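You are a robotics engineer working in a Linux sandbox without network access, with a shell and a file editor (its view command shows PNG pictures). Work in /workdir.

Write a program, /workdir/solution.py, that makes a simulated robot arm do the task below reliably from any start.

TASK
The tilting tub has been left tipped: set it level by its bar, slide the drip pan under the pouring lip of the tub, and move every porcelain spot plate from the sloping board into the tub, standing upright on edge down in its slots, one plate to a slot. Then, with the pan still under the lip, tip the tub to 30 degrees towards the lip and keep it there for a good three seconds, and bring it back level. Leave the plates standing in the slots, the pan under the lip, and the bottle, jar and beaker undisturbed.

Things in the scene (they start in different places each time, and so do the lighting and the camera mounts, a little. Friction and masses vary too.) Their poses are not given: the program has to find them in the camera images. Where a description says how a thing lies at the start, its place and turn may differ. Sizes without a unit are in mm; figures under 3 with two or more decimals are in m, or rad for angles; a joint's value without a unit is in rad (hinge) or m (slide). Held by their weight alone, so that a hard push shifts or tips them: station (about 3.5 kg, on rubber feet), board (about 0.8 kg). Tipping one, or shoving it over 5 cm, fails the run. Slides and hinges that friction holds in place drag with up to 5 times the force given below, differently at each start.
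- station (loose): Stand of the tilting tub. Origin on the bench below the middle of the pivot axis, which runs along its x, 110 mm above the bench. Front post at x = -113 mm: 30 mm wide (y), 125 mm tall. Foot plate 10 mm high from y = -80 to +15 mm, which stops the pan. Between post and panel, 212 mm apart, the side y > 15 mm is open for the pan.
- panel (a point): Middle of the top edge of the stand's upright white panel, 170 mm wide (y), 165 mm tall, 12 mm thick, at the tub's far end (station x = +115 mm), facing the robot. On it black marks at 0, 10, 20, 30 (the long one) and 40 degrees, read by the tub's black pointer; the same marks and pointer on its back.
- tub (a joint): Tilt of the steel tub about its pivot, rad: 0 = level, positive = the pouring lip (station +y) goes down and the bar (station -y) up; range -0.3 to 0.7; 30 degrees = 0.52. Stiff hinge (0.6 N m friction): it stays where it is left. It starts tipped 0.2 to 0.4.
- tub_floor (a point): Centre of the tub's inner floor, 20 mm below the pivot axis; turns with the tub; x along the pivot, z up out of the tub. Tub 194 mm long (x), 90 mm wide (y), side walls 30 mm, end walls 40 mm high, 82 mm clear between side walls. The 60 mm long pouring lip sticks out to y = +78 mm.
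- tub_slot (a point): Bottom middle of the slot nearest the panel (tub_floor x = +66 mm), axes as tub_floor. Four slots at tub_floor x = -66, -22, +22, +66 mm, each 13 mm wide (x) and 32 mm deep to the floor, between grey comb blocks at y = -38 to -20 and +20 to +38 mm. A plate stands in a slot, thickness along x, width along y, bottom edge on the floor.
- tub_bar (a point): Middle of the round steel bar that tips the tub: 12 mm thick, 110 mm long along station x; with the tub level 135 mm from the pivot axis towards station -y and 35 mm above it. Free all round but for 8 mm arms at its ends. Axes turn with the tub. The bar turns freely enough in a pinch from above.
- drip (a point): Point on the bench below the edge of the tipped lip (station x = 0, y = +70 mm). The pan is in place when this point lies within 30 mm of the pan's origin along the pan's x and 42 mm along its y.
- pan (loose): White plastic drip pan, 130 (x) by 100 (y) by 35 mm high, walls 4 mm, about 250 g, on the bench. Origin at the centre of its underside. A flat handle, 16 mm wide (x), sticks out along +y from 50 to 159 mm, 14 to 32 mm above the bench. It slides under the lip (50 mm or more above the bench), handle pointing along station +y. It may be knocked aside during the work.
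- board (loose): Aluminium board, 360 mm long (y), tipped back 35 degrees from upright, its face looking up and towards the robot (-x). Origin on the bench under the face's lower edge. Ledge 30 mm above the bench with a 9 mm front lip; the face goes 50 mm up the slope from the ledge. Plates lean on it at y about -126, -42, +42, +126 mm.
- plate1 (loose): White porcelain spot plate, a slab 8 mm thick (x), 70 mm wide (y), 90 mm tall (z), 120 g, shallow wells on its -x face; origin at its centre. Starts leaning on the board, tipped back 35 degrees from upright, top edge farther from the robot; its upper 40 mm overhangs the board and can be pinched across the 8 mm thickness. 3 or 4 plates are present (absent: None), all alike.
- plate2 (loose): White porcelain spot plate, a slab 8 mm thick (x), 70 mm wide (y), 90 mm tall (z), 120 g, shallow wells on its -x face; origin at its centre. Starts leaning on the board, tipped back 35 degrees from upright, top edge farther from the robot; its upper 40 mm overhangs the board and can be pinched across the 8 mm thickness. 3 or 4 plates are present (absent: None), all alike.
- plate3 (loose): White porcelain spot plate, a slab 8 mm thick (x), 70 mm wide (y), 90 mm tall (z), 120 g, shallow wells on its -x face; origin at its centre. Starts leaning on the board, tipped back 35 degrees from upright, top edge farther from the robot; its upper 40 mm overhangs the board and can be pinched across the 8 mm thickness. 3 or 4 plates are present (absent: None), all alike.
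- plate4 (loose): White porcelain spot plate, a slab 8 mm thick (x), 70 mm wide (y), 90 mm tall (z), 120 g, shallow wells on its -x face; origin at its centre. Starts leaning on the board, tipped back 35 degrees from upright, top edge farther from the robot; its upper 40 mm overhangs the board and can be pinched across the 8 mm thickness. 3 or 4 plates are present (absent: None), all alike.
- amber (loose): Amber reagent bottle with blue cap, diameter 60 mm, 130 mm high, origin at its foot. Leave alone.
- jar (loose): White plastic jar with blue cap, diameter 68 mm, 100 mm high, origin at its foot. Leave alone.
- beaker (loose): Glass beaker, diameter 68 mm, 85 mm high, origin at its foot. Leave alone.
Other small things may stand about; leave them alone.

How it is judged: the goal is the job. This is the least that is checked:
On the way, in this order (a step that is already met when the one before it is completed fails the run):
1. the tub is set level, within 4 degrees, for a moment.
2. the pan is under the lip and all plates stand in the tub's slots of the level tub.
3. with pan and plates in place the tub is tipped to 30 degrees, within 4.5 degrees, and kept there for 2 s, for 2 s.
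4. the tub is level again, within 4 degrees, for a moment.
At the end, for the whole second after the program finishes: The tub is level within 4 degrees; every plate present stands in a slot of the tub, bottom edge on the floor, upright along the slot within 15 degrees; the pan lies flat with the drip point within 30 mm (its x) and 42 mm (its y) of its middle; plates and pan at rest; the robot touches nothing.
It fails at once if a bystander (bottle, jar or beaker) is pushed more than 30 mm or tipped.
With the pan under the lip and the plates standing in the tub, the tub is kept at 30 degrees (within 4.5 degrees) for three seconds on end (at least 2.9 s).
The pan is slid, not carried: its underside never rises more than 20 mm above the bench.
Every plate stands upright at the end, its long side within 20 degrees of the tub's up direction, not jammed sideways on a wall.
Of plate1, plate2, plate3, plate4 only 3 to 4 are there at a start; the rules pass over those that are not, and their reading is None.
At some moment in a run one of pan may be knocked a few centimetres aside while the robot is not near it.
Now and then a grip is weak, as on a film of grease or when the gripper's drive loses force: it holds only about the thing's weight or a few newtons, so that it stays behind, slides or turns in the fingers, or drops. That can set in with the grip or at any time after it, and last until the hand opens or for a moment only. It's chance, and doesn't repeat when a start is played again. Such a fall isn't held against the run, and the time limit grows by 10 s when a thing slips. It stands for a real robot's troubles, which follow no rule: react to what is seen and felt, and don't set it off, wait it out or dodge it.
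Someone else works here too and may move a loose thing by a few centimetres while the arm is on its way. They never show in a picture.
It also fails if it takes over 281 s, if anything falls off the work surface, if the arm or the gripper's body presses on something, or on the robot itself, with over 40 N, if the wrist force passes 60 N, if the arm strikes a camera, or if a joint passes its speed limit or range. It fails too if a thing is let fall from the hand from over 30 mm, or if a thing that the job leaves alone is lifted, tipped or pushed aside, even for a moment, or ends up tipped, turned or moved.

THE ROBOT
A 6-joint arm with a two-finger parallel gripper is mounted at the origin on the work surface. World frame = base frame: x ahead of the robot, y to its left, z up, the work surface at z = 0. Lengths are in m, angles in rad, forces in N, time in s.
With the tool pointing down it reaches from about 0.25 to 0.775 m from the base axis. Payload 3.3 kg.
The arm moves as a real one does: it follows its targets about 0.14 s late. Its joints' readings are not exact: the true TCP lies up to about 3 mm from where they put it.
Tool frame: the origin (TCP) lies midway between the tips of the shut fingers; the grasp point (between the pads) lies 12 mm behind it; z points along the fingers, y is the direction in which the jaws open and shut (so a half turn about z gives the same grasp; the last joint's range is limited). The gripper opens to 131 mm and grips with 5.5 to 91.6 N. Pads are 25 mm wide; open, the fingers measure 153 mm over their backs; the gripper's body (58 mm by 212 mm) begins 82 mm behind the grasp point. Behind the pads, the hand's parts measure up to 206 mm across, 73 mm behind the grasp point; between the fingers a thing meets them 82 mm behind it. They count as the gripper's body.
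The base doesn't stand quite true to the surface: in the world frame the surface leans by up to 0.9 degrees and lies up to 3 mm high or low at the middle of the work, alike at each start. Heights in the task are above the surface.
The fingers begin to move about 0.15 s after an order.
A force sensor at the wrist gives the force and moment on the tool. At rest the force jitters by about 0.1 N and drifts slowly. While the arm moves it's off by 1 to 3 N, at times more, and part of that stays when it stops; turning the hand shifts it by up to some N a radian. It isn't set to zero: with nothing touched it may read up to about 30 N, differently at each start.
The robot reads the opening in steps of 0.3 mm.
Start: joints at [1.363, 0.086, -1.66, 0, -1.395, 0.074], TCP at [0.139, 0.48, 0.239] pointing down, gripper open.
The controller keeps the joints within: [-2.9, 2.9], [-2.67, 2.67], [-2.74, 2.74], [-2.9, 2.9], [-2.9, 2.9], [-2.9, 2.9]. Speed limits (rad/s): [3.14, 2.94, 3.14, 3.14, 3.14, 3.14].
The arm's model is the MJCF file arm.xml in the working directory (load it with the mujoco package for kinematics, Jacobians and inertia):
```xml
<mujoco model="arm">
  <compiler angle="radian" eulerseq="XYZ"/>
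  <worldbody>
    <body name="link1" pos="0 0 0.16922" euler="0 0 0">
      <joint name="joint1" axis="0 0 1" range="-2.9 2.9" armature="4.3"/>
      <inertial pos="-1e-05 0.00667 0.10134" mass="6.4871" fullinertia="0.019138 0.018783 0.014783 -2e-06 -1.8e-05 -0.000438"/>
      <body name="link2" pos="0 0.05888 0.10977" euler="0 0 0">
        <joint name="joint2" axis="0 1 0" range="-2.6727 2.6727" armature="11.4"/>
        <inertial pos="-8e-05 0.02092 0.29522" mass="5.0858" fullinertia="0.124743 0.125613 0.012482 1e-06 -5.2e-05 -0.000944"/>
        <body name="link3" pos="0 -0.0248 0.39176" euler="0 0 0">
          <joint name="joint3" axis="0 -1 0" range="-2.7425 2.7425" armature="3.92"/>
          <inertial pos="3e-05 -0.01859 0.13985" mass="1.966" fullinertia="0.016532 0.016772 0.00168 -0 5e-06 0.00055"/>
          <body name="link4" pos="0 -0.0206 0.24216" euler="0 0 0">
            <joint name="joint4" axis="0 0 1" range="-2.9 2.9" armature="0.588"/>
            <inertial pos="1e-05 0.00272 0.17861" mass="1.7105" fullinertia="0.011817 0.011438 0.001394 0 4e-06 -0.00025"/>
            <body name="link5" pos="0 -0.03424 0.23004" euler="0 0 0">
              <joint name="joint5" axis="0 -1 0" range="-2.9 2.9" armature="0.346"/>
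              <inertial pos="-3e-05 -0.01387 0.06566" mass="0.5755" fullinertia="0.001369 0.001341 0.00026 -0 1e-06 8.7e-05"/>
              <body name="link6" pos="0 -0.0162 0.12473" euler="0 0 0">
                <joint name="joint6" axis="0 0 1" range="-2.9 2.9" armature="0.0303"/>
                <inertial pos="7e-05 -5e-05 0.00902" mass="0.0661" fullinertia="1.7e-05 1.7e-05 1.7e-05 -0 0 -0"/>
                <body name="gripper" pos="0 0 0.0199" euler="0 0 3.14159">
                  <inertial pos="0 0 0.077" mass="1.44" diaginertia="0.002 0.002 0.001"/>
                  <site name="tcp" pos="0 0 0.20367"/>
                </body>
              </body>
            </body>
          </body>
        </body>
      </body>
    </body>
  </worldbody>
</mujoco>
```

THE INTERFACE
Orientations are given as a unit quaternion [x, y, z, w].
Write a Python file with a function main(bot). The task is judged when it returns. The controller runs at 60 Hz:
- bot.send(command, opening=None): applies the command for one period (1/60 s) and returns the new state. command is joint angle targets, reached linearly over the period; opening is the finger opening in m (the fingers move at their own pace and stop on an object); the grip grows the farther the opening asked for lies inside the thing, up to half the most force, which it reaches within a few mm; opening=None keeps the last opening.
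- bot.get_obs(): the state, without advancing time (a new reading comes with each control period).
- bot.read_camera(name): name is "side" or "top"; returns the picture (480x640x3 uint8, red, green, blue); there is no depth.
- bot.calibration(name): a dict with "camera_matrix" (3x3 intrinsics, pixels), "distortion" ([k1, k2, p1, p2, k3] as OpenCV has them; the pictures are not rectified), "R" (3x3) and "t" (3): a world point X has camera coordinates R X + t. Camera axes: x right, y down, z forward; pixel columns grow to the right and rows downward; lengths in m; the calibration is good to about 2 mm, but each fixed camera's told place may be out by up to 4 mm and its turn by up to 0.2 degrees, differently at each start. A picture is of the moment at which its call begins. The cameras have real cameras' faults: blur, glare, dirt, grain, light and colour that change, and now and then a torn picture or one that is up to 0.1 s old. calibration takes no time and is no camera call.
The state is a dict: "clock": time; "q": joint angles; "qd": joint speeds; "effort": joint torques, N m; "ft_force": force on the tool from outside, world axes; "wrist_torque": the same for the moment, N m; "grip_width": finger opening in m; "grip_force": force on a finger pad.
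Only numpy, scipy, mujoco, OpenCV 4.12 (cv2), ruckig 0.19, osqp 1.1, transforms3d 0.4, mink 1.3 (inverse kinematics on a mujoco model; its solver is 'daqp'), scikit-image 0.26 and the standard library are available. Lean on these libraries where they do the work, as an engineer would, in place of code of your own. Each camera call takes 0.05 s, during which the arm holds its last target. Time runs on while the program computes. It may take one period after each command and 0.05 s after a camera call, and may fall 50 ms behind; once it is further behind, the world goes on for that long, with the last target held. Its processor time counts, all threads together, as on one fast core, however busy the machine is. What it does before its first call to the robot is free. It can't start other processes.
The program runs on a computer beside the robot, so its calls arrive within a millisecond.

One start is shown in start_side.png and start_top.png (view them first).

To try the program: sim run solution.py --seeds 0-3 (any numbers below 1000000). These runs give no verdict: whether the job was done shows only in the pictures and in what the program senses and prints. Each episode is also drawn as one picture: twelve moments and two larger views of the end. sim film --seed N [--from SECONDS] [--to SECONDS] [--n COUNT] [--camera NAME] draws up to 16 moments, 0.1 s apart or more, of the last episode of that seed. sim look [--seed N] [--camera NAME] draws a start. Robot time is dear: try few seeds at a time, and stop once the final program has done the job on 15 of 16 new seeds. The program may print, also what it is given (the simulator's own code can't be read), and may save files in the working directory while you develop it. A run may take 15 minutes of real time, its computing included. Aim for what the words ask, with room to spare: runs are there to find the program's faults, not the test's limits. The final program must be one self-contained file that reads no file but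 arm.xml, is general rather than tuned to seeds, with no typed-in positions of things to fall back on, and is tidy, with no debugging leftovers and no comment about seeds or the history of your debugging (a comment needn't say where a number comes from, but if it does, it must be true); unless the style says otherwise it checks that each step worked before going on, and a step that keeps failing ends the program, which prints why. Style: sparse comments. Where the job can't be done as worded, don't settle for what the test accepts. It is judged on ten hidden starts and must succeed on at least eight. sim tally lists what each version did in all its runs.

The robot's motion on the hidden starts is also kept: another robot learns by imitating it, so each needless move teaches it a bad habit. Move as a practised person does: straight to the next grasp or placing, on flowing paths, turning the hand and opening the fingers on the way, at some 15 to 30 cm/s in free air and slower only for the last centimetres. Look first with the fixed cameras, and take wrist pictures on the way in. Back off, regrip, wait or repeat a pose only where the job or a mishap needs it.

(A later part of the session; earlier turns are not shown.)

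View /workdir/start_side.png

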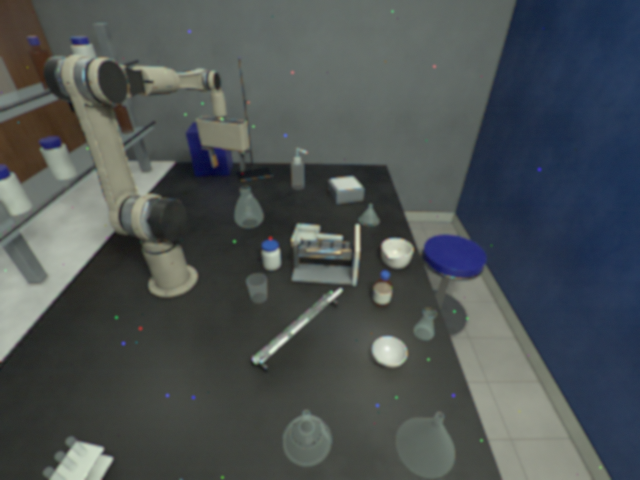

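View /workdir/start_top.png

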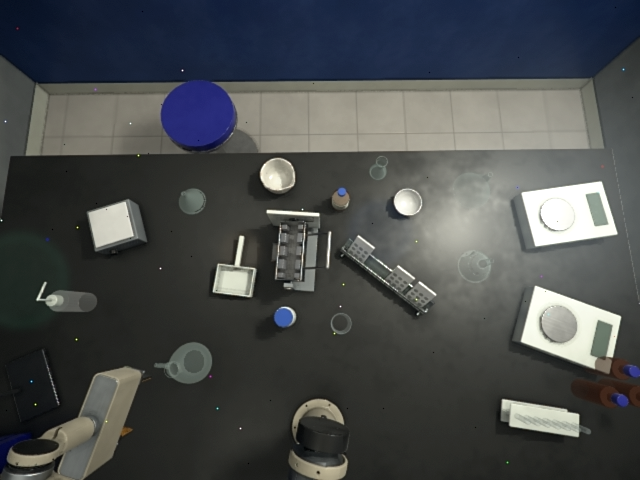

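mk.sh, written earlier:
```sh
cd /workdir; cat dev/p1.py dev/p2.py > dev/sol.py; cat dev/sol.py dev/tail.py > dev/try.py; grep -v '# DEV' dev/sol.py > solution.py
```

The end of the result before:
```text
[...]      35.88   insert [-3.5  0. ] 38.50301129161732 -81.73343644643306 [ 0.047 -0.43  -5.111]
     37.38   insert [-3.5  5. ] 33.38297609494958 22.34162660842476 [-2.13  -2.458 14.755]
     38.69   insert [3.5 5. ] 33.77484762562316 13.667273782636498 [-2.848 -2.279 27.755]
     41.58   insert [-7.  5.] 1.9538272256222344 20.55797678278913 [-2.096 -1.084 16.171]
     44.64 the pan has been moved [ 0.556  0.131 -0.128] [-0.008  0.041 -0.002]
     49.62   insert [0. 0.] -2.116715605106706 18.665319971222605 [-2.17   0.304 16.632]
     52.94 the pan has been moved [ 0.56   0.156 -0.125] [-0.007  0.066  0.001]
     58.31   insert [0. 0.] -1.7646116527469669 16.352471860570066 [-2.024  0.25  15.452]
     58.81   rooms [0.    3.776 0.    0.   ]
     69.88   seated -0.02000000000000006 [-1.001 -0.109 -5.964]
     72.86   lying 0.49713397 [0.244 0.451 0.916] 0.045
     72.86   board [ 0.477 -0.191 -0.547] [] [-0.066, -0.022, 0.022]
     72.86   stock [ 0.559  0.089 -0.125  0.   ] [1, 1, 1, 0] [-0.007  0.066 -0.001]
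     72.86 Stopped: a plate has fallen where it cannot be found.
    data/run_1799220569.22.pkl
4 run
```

```bash
cd /workdir && wc -l dev/p1.py dev/p2.py && cat dev/p1.py
```

```bash
cd /workdir && sed -n 1,420p dev/p2.py
```

```bash
cd /workdir && sed -n '421,$p' dev/p2.py; cat dev/mk.sh dev/tail.py dev/log.py dev/ed.py
```

```text
  417 dev/p1.py
 1035 dev/p2.py
 1452 total
"""Level the tub, slide the pan under its lip, load the spot plates, pour, and level again.

All poses are in the bench frame: the world frame, tilted onto the work surface.
"""
import collections
import contextlib
import itertools

import cv2
import mujoco
import numpy as np

cv2.setNumThreads(1)

DT = 1 / 60
MM = 1e-3
X, Y, Z = np.eye(3)


class Mishap(Exception):
    """A step went wrong, and may be tried again."""


class Contact(Mishap):
    """The hand has met something."""


class Failure(Exception):
    """The job can't go on."""


def rot(axis, angle):
    return cv2.Rodrigues(np.asarray(axis, float) * angle)[0]


def rotvec(R):
    quaternion, v = np.zeros(4), np.zeros(3)
    mujoco.mju_mat2Quat(quaternion, R.flatten())
    mujoco.mju_quat2Vel(v, quaternion, 1)
    return v


def pose(p=(0, 0, 0), R=np.eye(3)):
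    T = np.eye(4)
    T[:3, :3], T[:3, 3] = R, p
    return T


def shift(x=0., y=0., z=0.):
    return pose((x, y, z))


def turn(axis, angle):
    return pose(R=rot(axis, angle))


def planar(v):
    return pose((v[0], v[1], 0), rot(Z, v[2]))


def apply(T, points):
    return np.asarray(points) @ T[:3, :3].T + T[:3, 3]


def wrap(angle):
    return (angle + np.pi) % (2 * np.pi) - np.pi


inv = np.linalg.inv

# The bench in the world frame, from touching it at five places.
BENCH = shift(z=-0.0046) @ turn(X, -0.0150) @ turn(Y, -0.0014)

LEAN = np.radians(35)
SLOPE = shift(z=0.030) @ turn(Y, LEAN)
PIVOT_HEIGHT = 0.110
FLOOR = -0.020
BAR = np.array([0, -0.135, 0.035])
BAR_RADIUS = 0.006
SLOTS = (0.066, 0.022, -0.022, -0.066)
POUR = np.radians(30)
# How a fallen plate can rest on the bench.
FLAT, UPRIGHT, SIDEWAYS = shift(z=0.004) @ turn(Y, np.pi / 2), shift(z=0.045), shift(z=0.035) @ turn(X, np.pi / 2)


def tub_pose(station):
    """The tub's pivot frame for station = (x, y, yaw, tilt)."""
    return planar(station) @ shift(z=PIVOT_HEIGHT) @ turn(X, -station[3])


def leaning_plate(board, y):
    return planar(board) @ SLOPE @ shift(-0.004, y, 0.045)


# ---------------------------------------------------------------- shapes

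FACES = np.array([[0, 1, 3, 2], [4, 6, 7, 5], [0, 4, 5, 1], [2, 3, 7, 6], [0, 2, 6, 4], [1, 5, 7, 3]])


class Shape:
    """Boxes as (surface, drawing layer, x range, y range, z range[, pose]), in mm."""

    def __init__(self, *boxes):
        self.surface = [b[0] for b in boxes]
        self.layer = np.array([b[1] for b in boxes])
        self.corners = np.array([apply(b[5] if len(b) > 5 else np.eye(4),
                                       np.array(list(itertools.product(*b[2:5]))) * MM) for b in boxes])


def outline(*lines, step=7):
    """Points and tangents along polylines (bright side known, points in mm); bright is on the left."""
    rows = []
    for signed, *points in lines:
        for a, b in itertools.pairwise(np.array(points, float)):
            length = np.linalg.norm(b - a)
            n = max(1, round(length / step))
            rows += [np.r_[(a + (b - a) * (i + .5) / n) * MM, (b - a) / length, signed] for i in range(n)]
    return np.array(rows)


def placed(T, edges):
    return np.c_[apply(T, edges[:, :3]), edges[:, 3:6] @ T[:3, :3].T, edges[:, 6]]


STAND = Shape(('foot', 0, (-123, 109), (-80, 15), (0, 10)),
              ('panel', 3, (109, 121), (-85, 85), (0, 165)),
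              ('hub', 3.5, (99, 109), (-15, 15), (100, 122)),
              ('post', 8, (-120, -106), (-15, 15), (0, 125)))
TUB = Shape(('floor', 4, (-97, 97), (-45, 45), (-24, -20)),
            ('lip', 3.5, (-33, 33), (45, 78), (-24, -20)),
            ('pointer', 3.5, (99, 103), (-75, -35), (-1, 1)),
            ('far', 5, (93, 97), (-45, 45), (-20, 20)),
            ('left', 5, (-93, 93), (41, 45), (-20, 10)),
            *[(f'comb{y[0]}', 6, x, y, (-20, 12)) for y in ((-38, -20), (20, 38))
              for x in ((-88, -72.5), (-59.5, -28.5), (-15.5, 15.5), (28.5, 59.5), (72.5, 88))],
            ('right', 7, (-93, 93), (-45, -41), (-20, 10)),
            ('near', 7, (-97, -93), (-45, 45), (-20, 20)),
            *[(f'arm{x}', 7, (x - 3.5, x + 3.5), (-93, 0), (-.5, .5), shift(y=-0.045) @ turn(X, -0.37))
              for x in (-55, 55)],
            ('bar', 8, (-60, 60), (-6, 6), (-.5, .5), pose(BAR, rot(X, 0.2))))
PAN = Shape(('base', 0, (-65, 65), (-50, 50), (0, 4)),
            ('handle', 1, (-8, 8), (50, 159), (14, 32)),
            *[(f'side{x}', 2, (x - 2, x + 2), (-50, 50), (0, 35)) for x in (-63, 63)],
            *[(f'end{y}', 2, (-65, 65), (y - 2, y + 2), (0, 35)) for y in (-48, 48)])
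BOARD = Shape(('face', 0, (0, 6), (-180, 180), (-5, 50), SLOPE),
              ('ledge', 1, (-14, 0), (-180, 180), (-5, 0), SLOPE),
              ('rail', 11, (-15, -11), (-180, 180), (0, 9), SLOPE))
PLATE = Shape(('plate', 9, (-4, 4), (-35, 35), (-45, 45)),
              *[('well', 10, (-4.1, -4), (y - 6, y + 6), (z - 6, z + 6))
                for y in (-21, 0, 21) for z in (-30, -10, 10)])
BLANK = Shape(('standing', 9, (-4, 4), (-35, 35), (-45, 45)))

STAND_EDGES = outline((1, (109, -85, 165), (121, -85, 165), (121, 85, 165), (109, 85, 165)),
                      (1, (121, -85, 165), (121, 85, 165)),
                      (0, (-123, -80, 10), (109, -80, 10)), (0, (-123, -15, 125), (-123, 15, 125)))
TUB_EDGES = outline((0, (97, 45, 10), (-97, 45, 10)), (0, (-97, 45, 20), (-97, -45, 20)),
                    (0, (-97, -45, 10), (97, -45, 10)),
                    (0, (30, 78, -20), (-30, 78, -20)),
                    (1, (-55, -141, 35), (55, -141, 35)), (1, (55, -129, 35), (-55, -129, 35)))
PAN_EDGES = outline((1, (-8, 50, 35), (-65, 50, 35), (-65, -50, 35), (65, -50, 35), (65, 50, 35), (8, 50, 35)),
                    (1, (8, 54, 32), (8, 159, 32), (-8, 159, 32), (-8, 54, 32)), step=6)
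PLATE_EDGES = outline((1, (-4, -35, -35), (-4, -35, 45), (4, -35, 45), (4, 35, 45), (-4, 35, 45), (-4, 35, -35)),
                      step=6)
BOARD_EDGES = placed(SLOPE, outline((0, (-15, -180, 0), (-15, 180, 0)), (0, (0, -180, 0), (0, -180, 50)),
                                    (0, (0, 180, 0), (0, 180, 50)), step=10))
TOP_EDGES = outline((1, (-4, -35, 45), (4, -35, 45), (4, 35, 45), (-4, 35, 45), (-4, -35, 45)), step=4)


# ---------------------------------------------------------------- vision

def contrast(image):
    return image - cv2.GaussianBlur(image, (9, 9), 2.0)


class Camera:
    def __init__(self, calibration):
        self.K = np.array(calibration['camera_matrix'])
        self.distortion = np.array(calibration['distortion'], float)
        self.T = pose(calibration['t'], calibration['R']) @ BENCH
        self.centre = inv(self.T)[:3, 3]

    def project(self, points):
        c = apply(self.T, points)
        return c[..., :2] / c[..., 2:] * self.K.diagonal()[:2] + self.K[:2, 2]

    def unproject(self, pixel, z):
        ray = self.T[:3, :3].T @ inv(self.K) @ np.r_[pixel, 1]
        return self.centre + ray * (z - self.centre[2]) / ray[2]


class View:
    """One picture, with the pixels that the arm hides masked out."""
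    FINE = 5
    DIRECTIONS = 16

    def __init__(self, camera, picture, hidden):
        self.camera = camera
        if camera.distortion.any():
            picture = cv2.undistort(picture, camera.K, camera.distortion)
        self.picture = picture
        self.grey = cv2.cvtColor(picture, cv2.COLOR_RGB2GRAY).astype(np.float32)
        self.clear = np.ones(self.grey.shape, np.uint8)
        self.hide(hidden)

    def hide(self, hulls):
        for points in hulls:
            cv2.fillConvexPoly(self.clear, cv2.convexHull(self.camera.project(points).round().astype(np.int32)), 0)

    def visible(self, points):
        u, v = np.clip(self.camera.project(points).round().astype(int), 0, (639, 479)).T
        return self.clear[v, u] > 0

    def edge_maps(self, lo, hi):
        """Edge evidence by direction in a window: signed channels, then unsigned ones."""
        size, centre = tuple(int(s) for s in hi - lo), tuple((lo + hi - 1) / 2)
        grey = cv2.GaussianBlur(np.sqrt(cv2.getRectSubPix(self.grey, size, centre) + 10), (0, 0), 0.8)
        clear = cv2.getRectSubPix(self.clear, size, centre)
        gx, gy = (cv2.Sobel(grey, cv2.CV_32F, *d, scale=1 / 8) for d in ((1, 0), (0, 1)))
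        norm = np.hypot(gx, gy) + 1e-6
        angles = np.arange(self.DIRECTIONS // 2, dtype=np.float32) * 2 * np.pi / self.DIRECTIONS
        c = np.cos(angles)[:, None, None] * (gx / norm) + np.sin(angles)[:, None, None] * (gy / norm)
        c2 = c * c
        strength = norm / (norm + 0.35) * clear
        signed = c2 * c * strength
        return np.concatenate([signed, -signed, (c2 * c2 - 0.375) * strength])

    def lookups(self, edges):
        uv = self.camera.project(edges[:, :3])
        t = self.camera.project(edges[:, :3] + MM * edges[:, 3:6]) - uv
        k = np.round(np.arctan2(-t[:, 0], t[:, 1]) / (2 * np.pi) * self.DIRECTIONS).astype(int)
        channel = np.where(edges[:, 6] > 0, k % self.DIRECTIONS, self.DIRECTIONS + k % (self.DIRECTIONS // 2))
        return uv.round().astype(int), channel

    def search(self, edges_at, guesses, reach, stride=1):
        """Slide each guess by up to reach over the picture. Returns (score, pose), best first."""
        edges = [edges_at(g) for g in guesses]
        found = [self.lookups(e) for e in edges]
        n = int(reach * 300 / stride) * stride
        every = np.concatenate([uv for uv, _ in found])
        lo, hi = every.min(0) - n - 1, every.max(0) + n + 2
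        maps = self.edge_maps(lo, hi)
        if stride > 1:
            maps = np.array([cv2.dilate(m, np.ones((3, 3))) for m in maps])
        _, h, w = maps.shape
        steps = np.array(list(itertools.product(range(-n, n + 1, stride), repeat=2)))
        results = []
        for guess, e, (uv, channel) in zip(guesses, edges, found):
            at = channel * h * w + (uv - lo) @ (1, w)
            score = maps.take(at[:, None] + steps @ (1, w)).mean(0)
            best, middle = score.argmax(), e[:, :3].mean(0)
            moved = self.camera.unproject(self.camera.project(middle) + steps[best], middle[2]) - middle
            results.append((score[best], np.r_[guess[:2] + moved[:2], guess[2:]]))
        return sorted(results, key=lambda r: -r[0])

    def evidence(self, outlines):
        """For each outline, its mean edge evidence where it is visible, and the visible share."""
        found = [self.lookups(e) for e in outlines]
        every = np.concatenate([uv for uv, _ in found])
        lo = every.min(0) - 4
        maps = self.edge_maps(lo, every.max(0) + 5)
        seen = np.array([self.visible(e[:, :3]).mean() for e in outlines])
        total = np.array([maps[c, uv[:, 1] - lo[1], uv[:, 0] - lo[0]].mean() for uv, c in found])
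        return total / np.maximum(seen, 0.25), seen

    def draw(self, things, lo, size, labels):
        """An oversampled picture of face labels, painted from far to near."""
        corners = np.concatenate([apply(T, s.corners) for s, T in things])
        surface = [name for s, _ in things for name in s.surface]
        layer = np.concatenate([s.layer for s, _ in things])
        middle = corners.mean(1)
        faces = corners[:, FACES]
        centres = faces.mean(2)
        facing = ((centres - middle[:, None]) * (self.camera.centre - centres)).sum(2) > 0
        uv = (((self.camera.project(faces) - lo + .5) * self.FINE - .5) * 16).round().astype(np.int32)
        canvas = np.zeros(size[::-1] * self.FINE, np.uint8)
        for i in np.lexsort((-np.linalg.norm(middle - self.camera.centre, axis=1), layer)):
            for f in np.flatnonzero(facing[i]):
                cv2.fillConvexPoly(canvas, uv[i, f], labels.setdefault((surface[i], f), len(labels) + 1), 8, 4)
        return canvas

    def silhouette(self, things, margin):
        """A window round the things (corner, size, slice), and the pixels in it that they cover."""
        uv = self.camera.project(np.concatenate([apply(T, s.corners) for s, T in things])).reshape(-1, 2)
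        lo = np.clip(uv.min(0) - margin, 0, (620, 460)).astype(int)
        size = np.clip(uv.max(0) + margin + 1, lo + 16, (640, 480)).astype(int) - lo
        own = cv2.resize(self.draw(things, lo, size, {}), tuple(size), interpolation=cv2.INTER_NEAREST)
        return lo, size, np.s_[lo[1]:lo[1] + size[1], lo[0]:lo[0] + size[0]], own

    def shift_since(self, earlier, things, centre):
        """How far the things have slid on the bench since an earlier view, if they clearly have."""
        def texture(view):
            image = contrast(cv2.GaussianBlur(np.sqrt(view.grey[window] + 10), (5, 5), 0.8))
            return cv2.resize(np.tanh(image / 0.3) * view.clear[window], None, fx=2, fy=2)

        n = 32
        _, _, window, own = self.silhouette(things, n // 2 + 3)
        template = texture(earlier) * cv2.resize(cv2.dilate(own.clip(0, 1), np.ones((5, 5))), None, fx=2, fy=2)
        score = cv2.matchTemplate(texture(self), template[n:-n, n:-n], cv2.TM_CCORR_NORMED)
        _, best, _, at = cv2.minMaxLoc(score)
        if best < max(0.3, score[n - 2:n + 3, n - 2:n + 3].max() + 0.05):
            return None
        return (self.camera.unproject(self.camera.project(centre) + (np.array(at) - n) / 2, centre[2]) - centre)[:2]

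    def fit(self, things_at, start, steps, others=(), rounds=4):
        """Refine a pose by matching a drawing, each face in a grey of its own, to the picture.

        Returns the pose and the share of the contrast that it explains.
        """
        def soften(image):
            return contrast(cv2.GaussianBlur(image, (5, 5), 0.75))

        def canvas(v):
            return self.draw([*things_at(v), *others], lo, size, labels)

        def shaded(drawn):
            return soften(cv2.resize(greys.take(drawn), tuple(size), interpolation=cv2.INTER_AREA))[used]

        v, labels = np.array(start, float), {}
        lo, size, window, own = self.silhouette(things_at(v), 7)
        used = (cv2.dilate(own, np.ones((9, 9))) > 0) & (cv2.erode(self.clear[window], np.ones((5, 5))) > 0)
        if used.sum() < 150:
            return v, 0.
        target = contrast(cv2.GaussianBlur(self.grey[window], (5, 5), 0.5))[used]
        rows, columns = (np.arange(s * self.FINE, dtype=np.int32) // self.FINE for s in size[::-1])
        pixel, area = rows[:, None] * size[0] + columns, size.prod()
        weight = np.ones_like(target)
        for i in range(rounds):
            drawn = canvas(v)
            inside = drawn > 0
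            cover = np.bincount(drawn[inside].astype(np.int32) * area + pixel[inside],
                                minlength=(len(labels) + 1) * area)[area:]
            cover = cover.astype(np.float32).reshape(-1, size[1], size[0]) / self.FINE ** 2
            A = np.array([soften(c)[used] for c in cover])
            for _ in range(2):
                shade = np.linalg.solve((A * weight) @ A.T + 0.02 * np.eye(len(A)), A @ (weight * target))
                error = target - shade.astype(np.float32) @ A
                scale = 3 * np.median(np.abs(error)) + 0.3 * target.std()
                weight = 1 / (1 + (error / scale) ** 2)
            greys = np.zeros(256, np.float32)
            greys[1:len(A) + 1] = shade
            if i % 3 == 0:
                J = np.array([(shaded(canvas(v + d)) - shaded(canvas(v - d))) / 2 for d in np.diag(steps)])
            B = np.vstack([J, A])
            damping = np.diag(np.r_[np.full(len(J), 20.), np.full(len(A), 0.02)])
            move = np.linalg.solve((B * weight) @ B.T + damping, B @ (weight * error))[:len(v)]
            v += np.clip(1.15 * move, -3, 3) * steps
            if np.abs(move).max() < 0.06:
                break
        return v, 1 - error.var() / target.var()


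def station_things(v):
    return [(STAND, planar(v)), (TUB, tub_pose(v))]


def station_edges(v):
    return np.vstack([placed(planar(v), STAND_EDGES), placed(tub_pose(v), TUB_EDGES)])


def pan_things(v):
    return [(PAN, planar(v))]


def pan_edges(v):
    return placed(planar(v), PAN_EDGES)


def board_things(v):
    """v = (x, y, yaw) of the board, then each plate's place along it."""
    return [(BOARD, planar(v))] + [(PLATE, leaning_plate(v, y)) for y in v[3:]]


def board_edges(v):
    return np.vstack([placed(planar(v), BOARD_EDGES)] + [placed(leaning_plate(v, y), PLATE_EDGES) for y in v[3:]])


def around(v, yaws):
    return [np.r_[v[:2], v[2] + a, v[3:]] for a in yaws]


def find(view, edges_at, guesses, reach):
    """A coarse search of a wide area, then a fine one round the best few places."""
    rough = view.search(lambda v: edges_at(v)[::2], guesses, reach, stride=3)[:6]
    return max((view.search(edges_at, around(v, np.linspace(-.09, .09, 7)), 0.02)[0] for _, v in rough),
               key=lambda r: r[0])


def workspace():
    return [(x, y) for x in (0.3, 0.5, 0.7) for y in np.arange(-0.6, 0.61, 0.2) if np.hypot(x, y) < 0.8]


def plates_along(view, board):
    """The places along the board at which plates lean."""
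    ys = np.arange(-0.16, 0.161, 0.002)
    score, _ = view.evidence([placed(leaning_plate(board, y), PLATE_EDGES) for y in ys])
    places = []
    while score.max() > 0.4 and len(places) < 4:
        places.append(ys[score.argmax()])
        score[np.abs(ys - places[-1]) < 0.068] = 0
    return sorted(places, reverse=True)


def fallen_plate(view):
    """The best match to a plate on the bench, whichever way it rests: (score, pose, rest)."""
    def match(rest):
        def edges(v):
            corners = apply(planar(v) @ rest, BLANK.corners[0])
            hull = cv2.convexHull(view.camera.project(corners).astype(np.float32), clockwise=True, returnPoints=False)
            return outline((1, *corners[[*hull[:, 0], hull[0, 0]]] / MM), step=5)

        guesses = [np.array([x, y, a]) for x, y in workspace() if abs(y) < 0.5 for a in np.arange(0, np.pi, 0.13)]
        _, v = find(view, edges, guesses, 0.11)
        score, v = view.search(edges, around(v, (-.03, 0, .03)), 0.01)[0]
        return score, v, rest

    score, v, rest = max(map(match, (FLAT, UPRIGHT, SIDEWAYS)), key=lambda m: m[0])
    return score, view.fit(lambda v: [(BLANK, planar(v) @ rest)], v, np.array([.0015, .0015, .02]))[0], rest
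```

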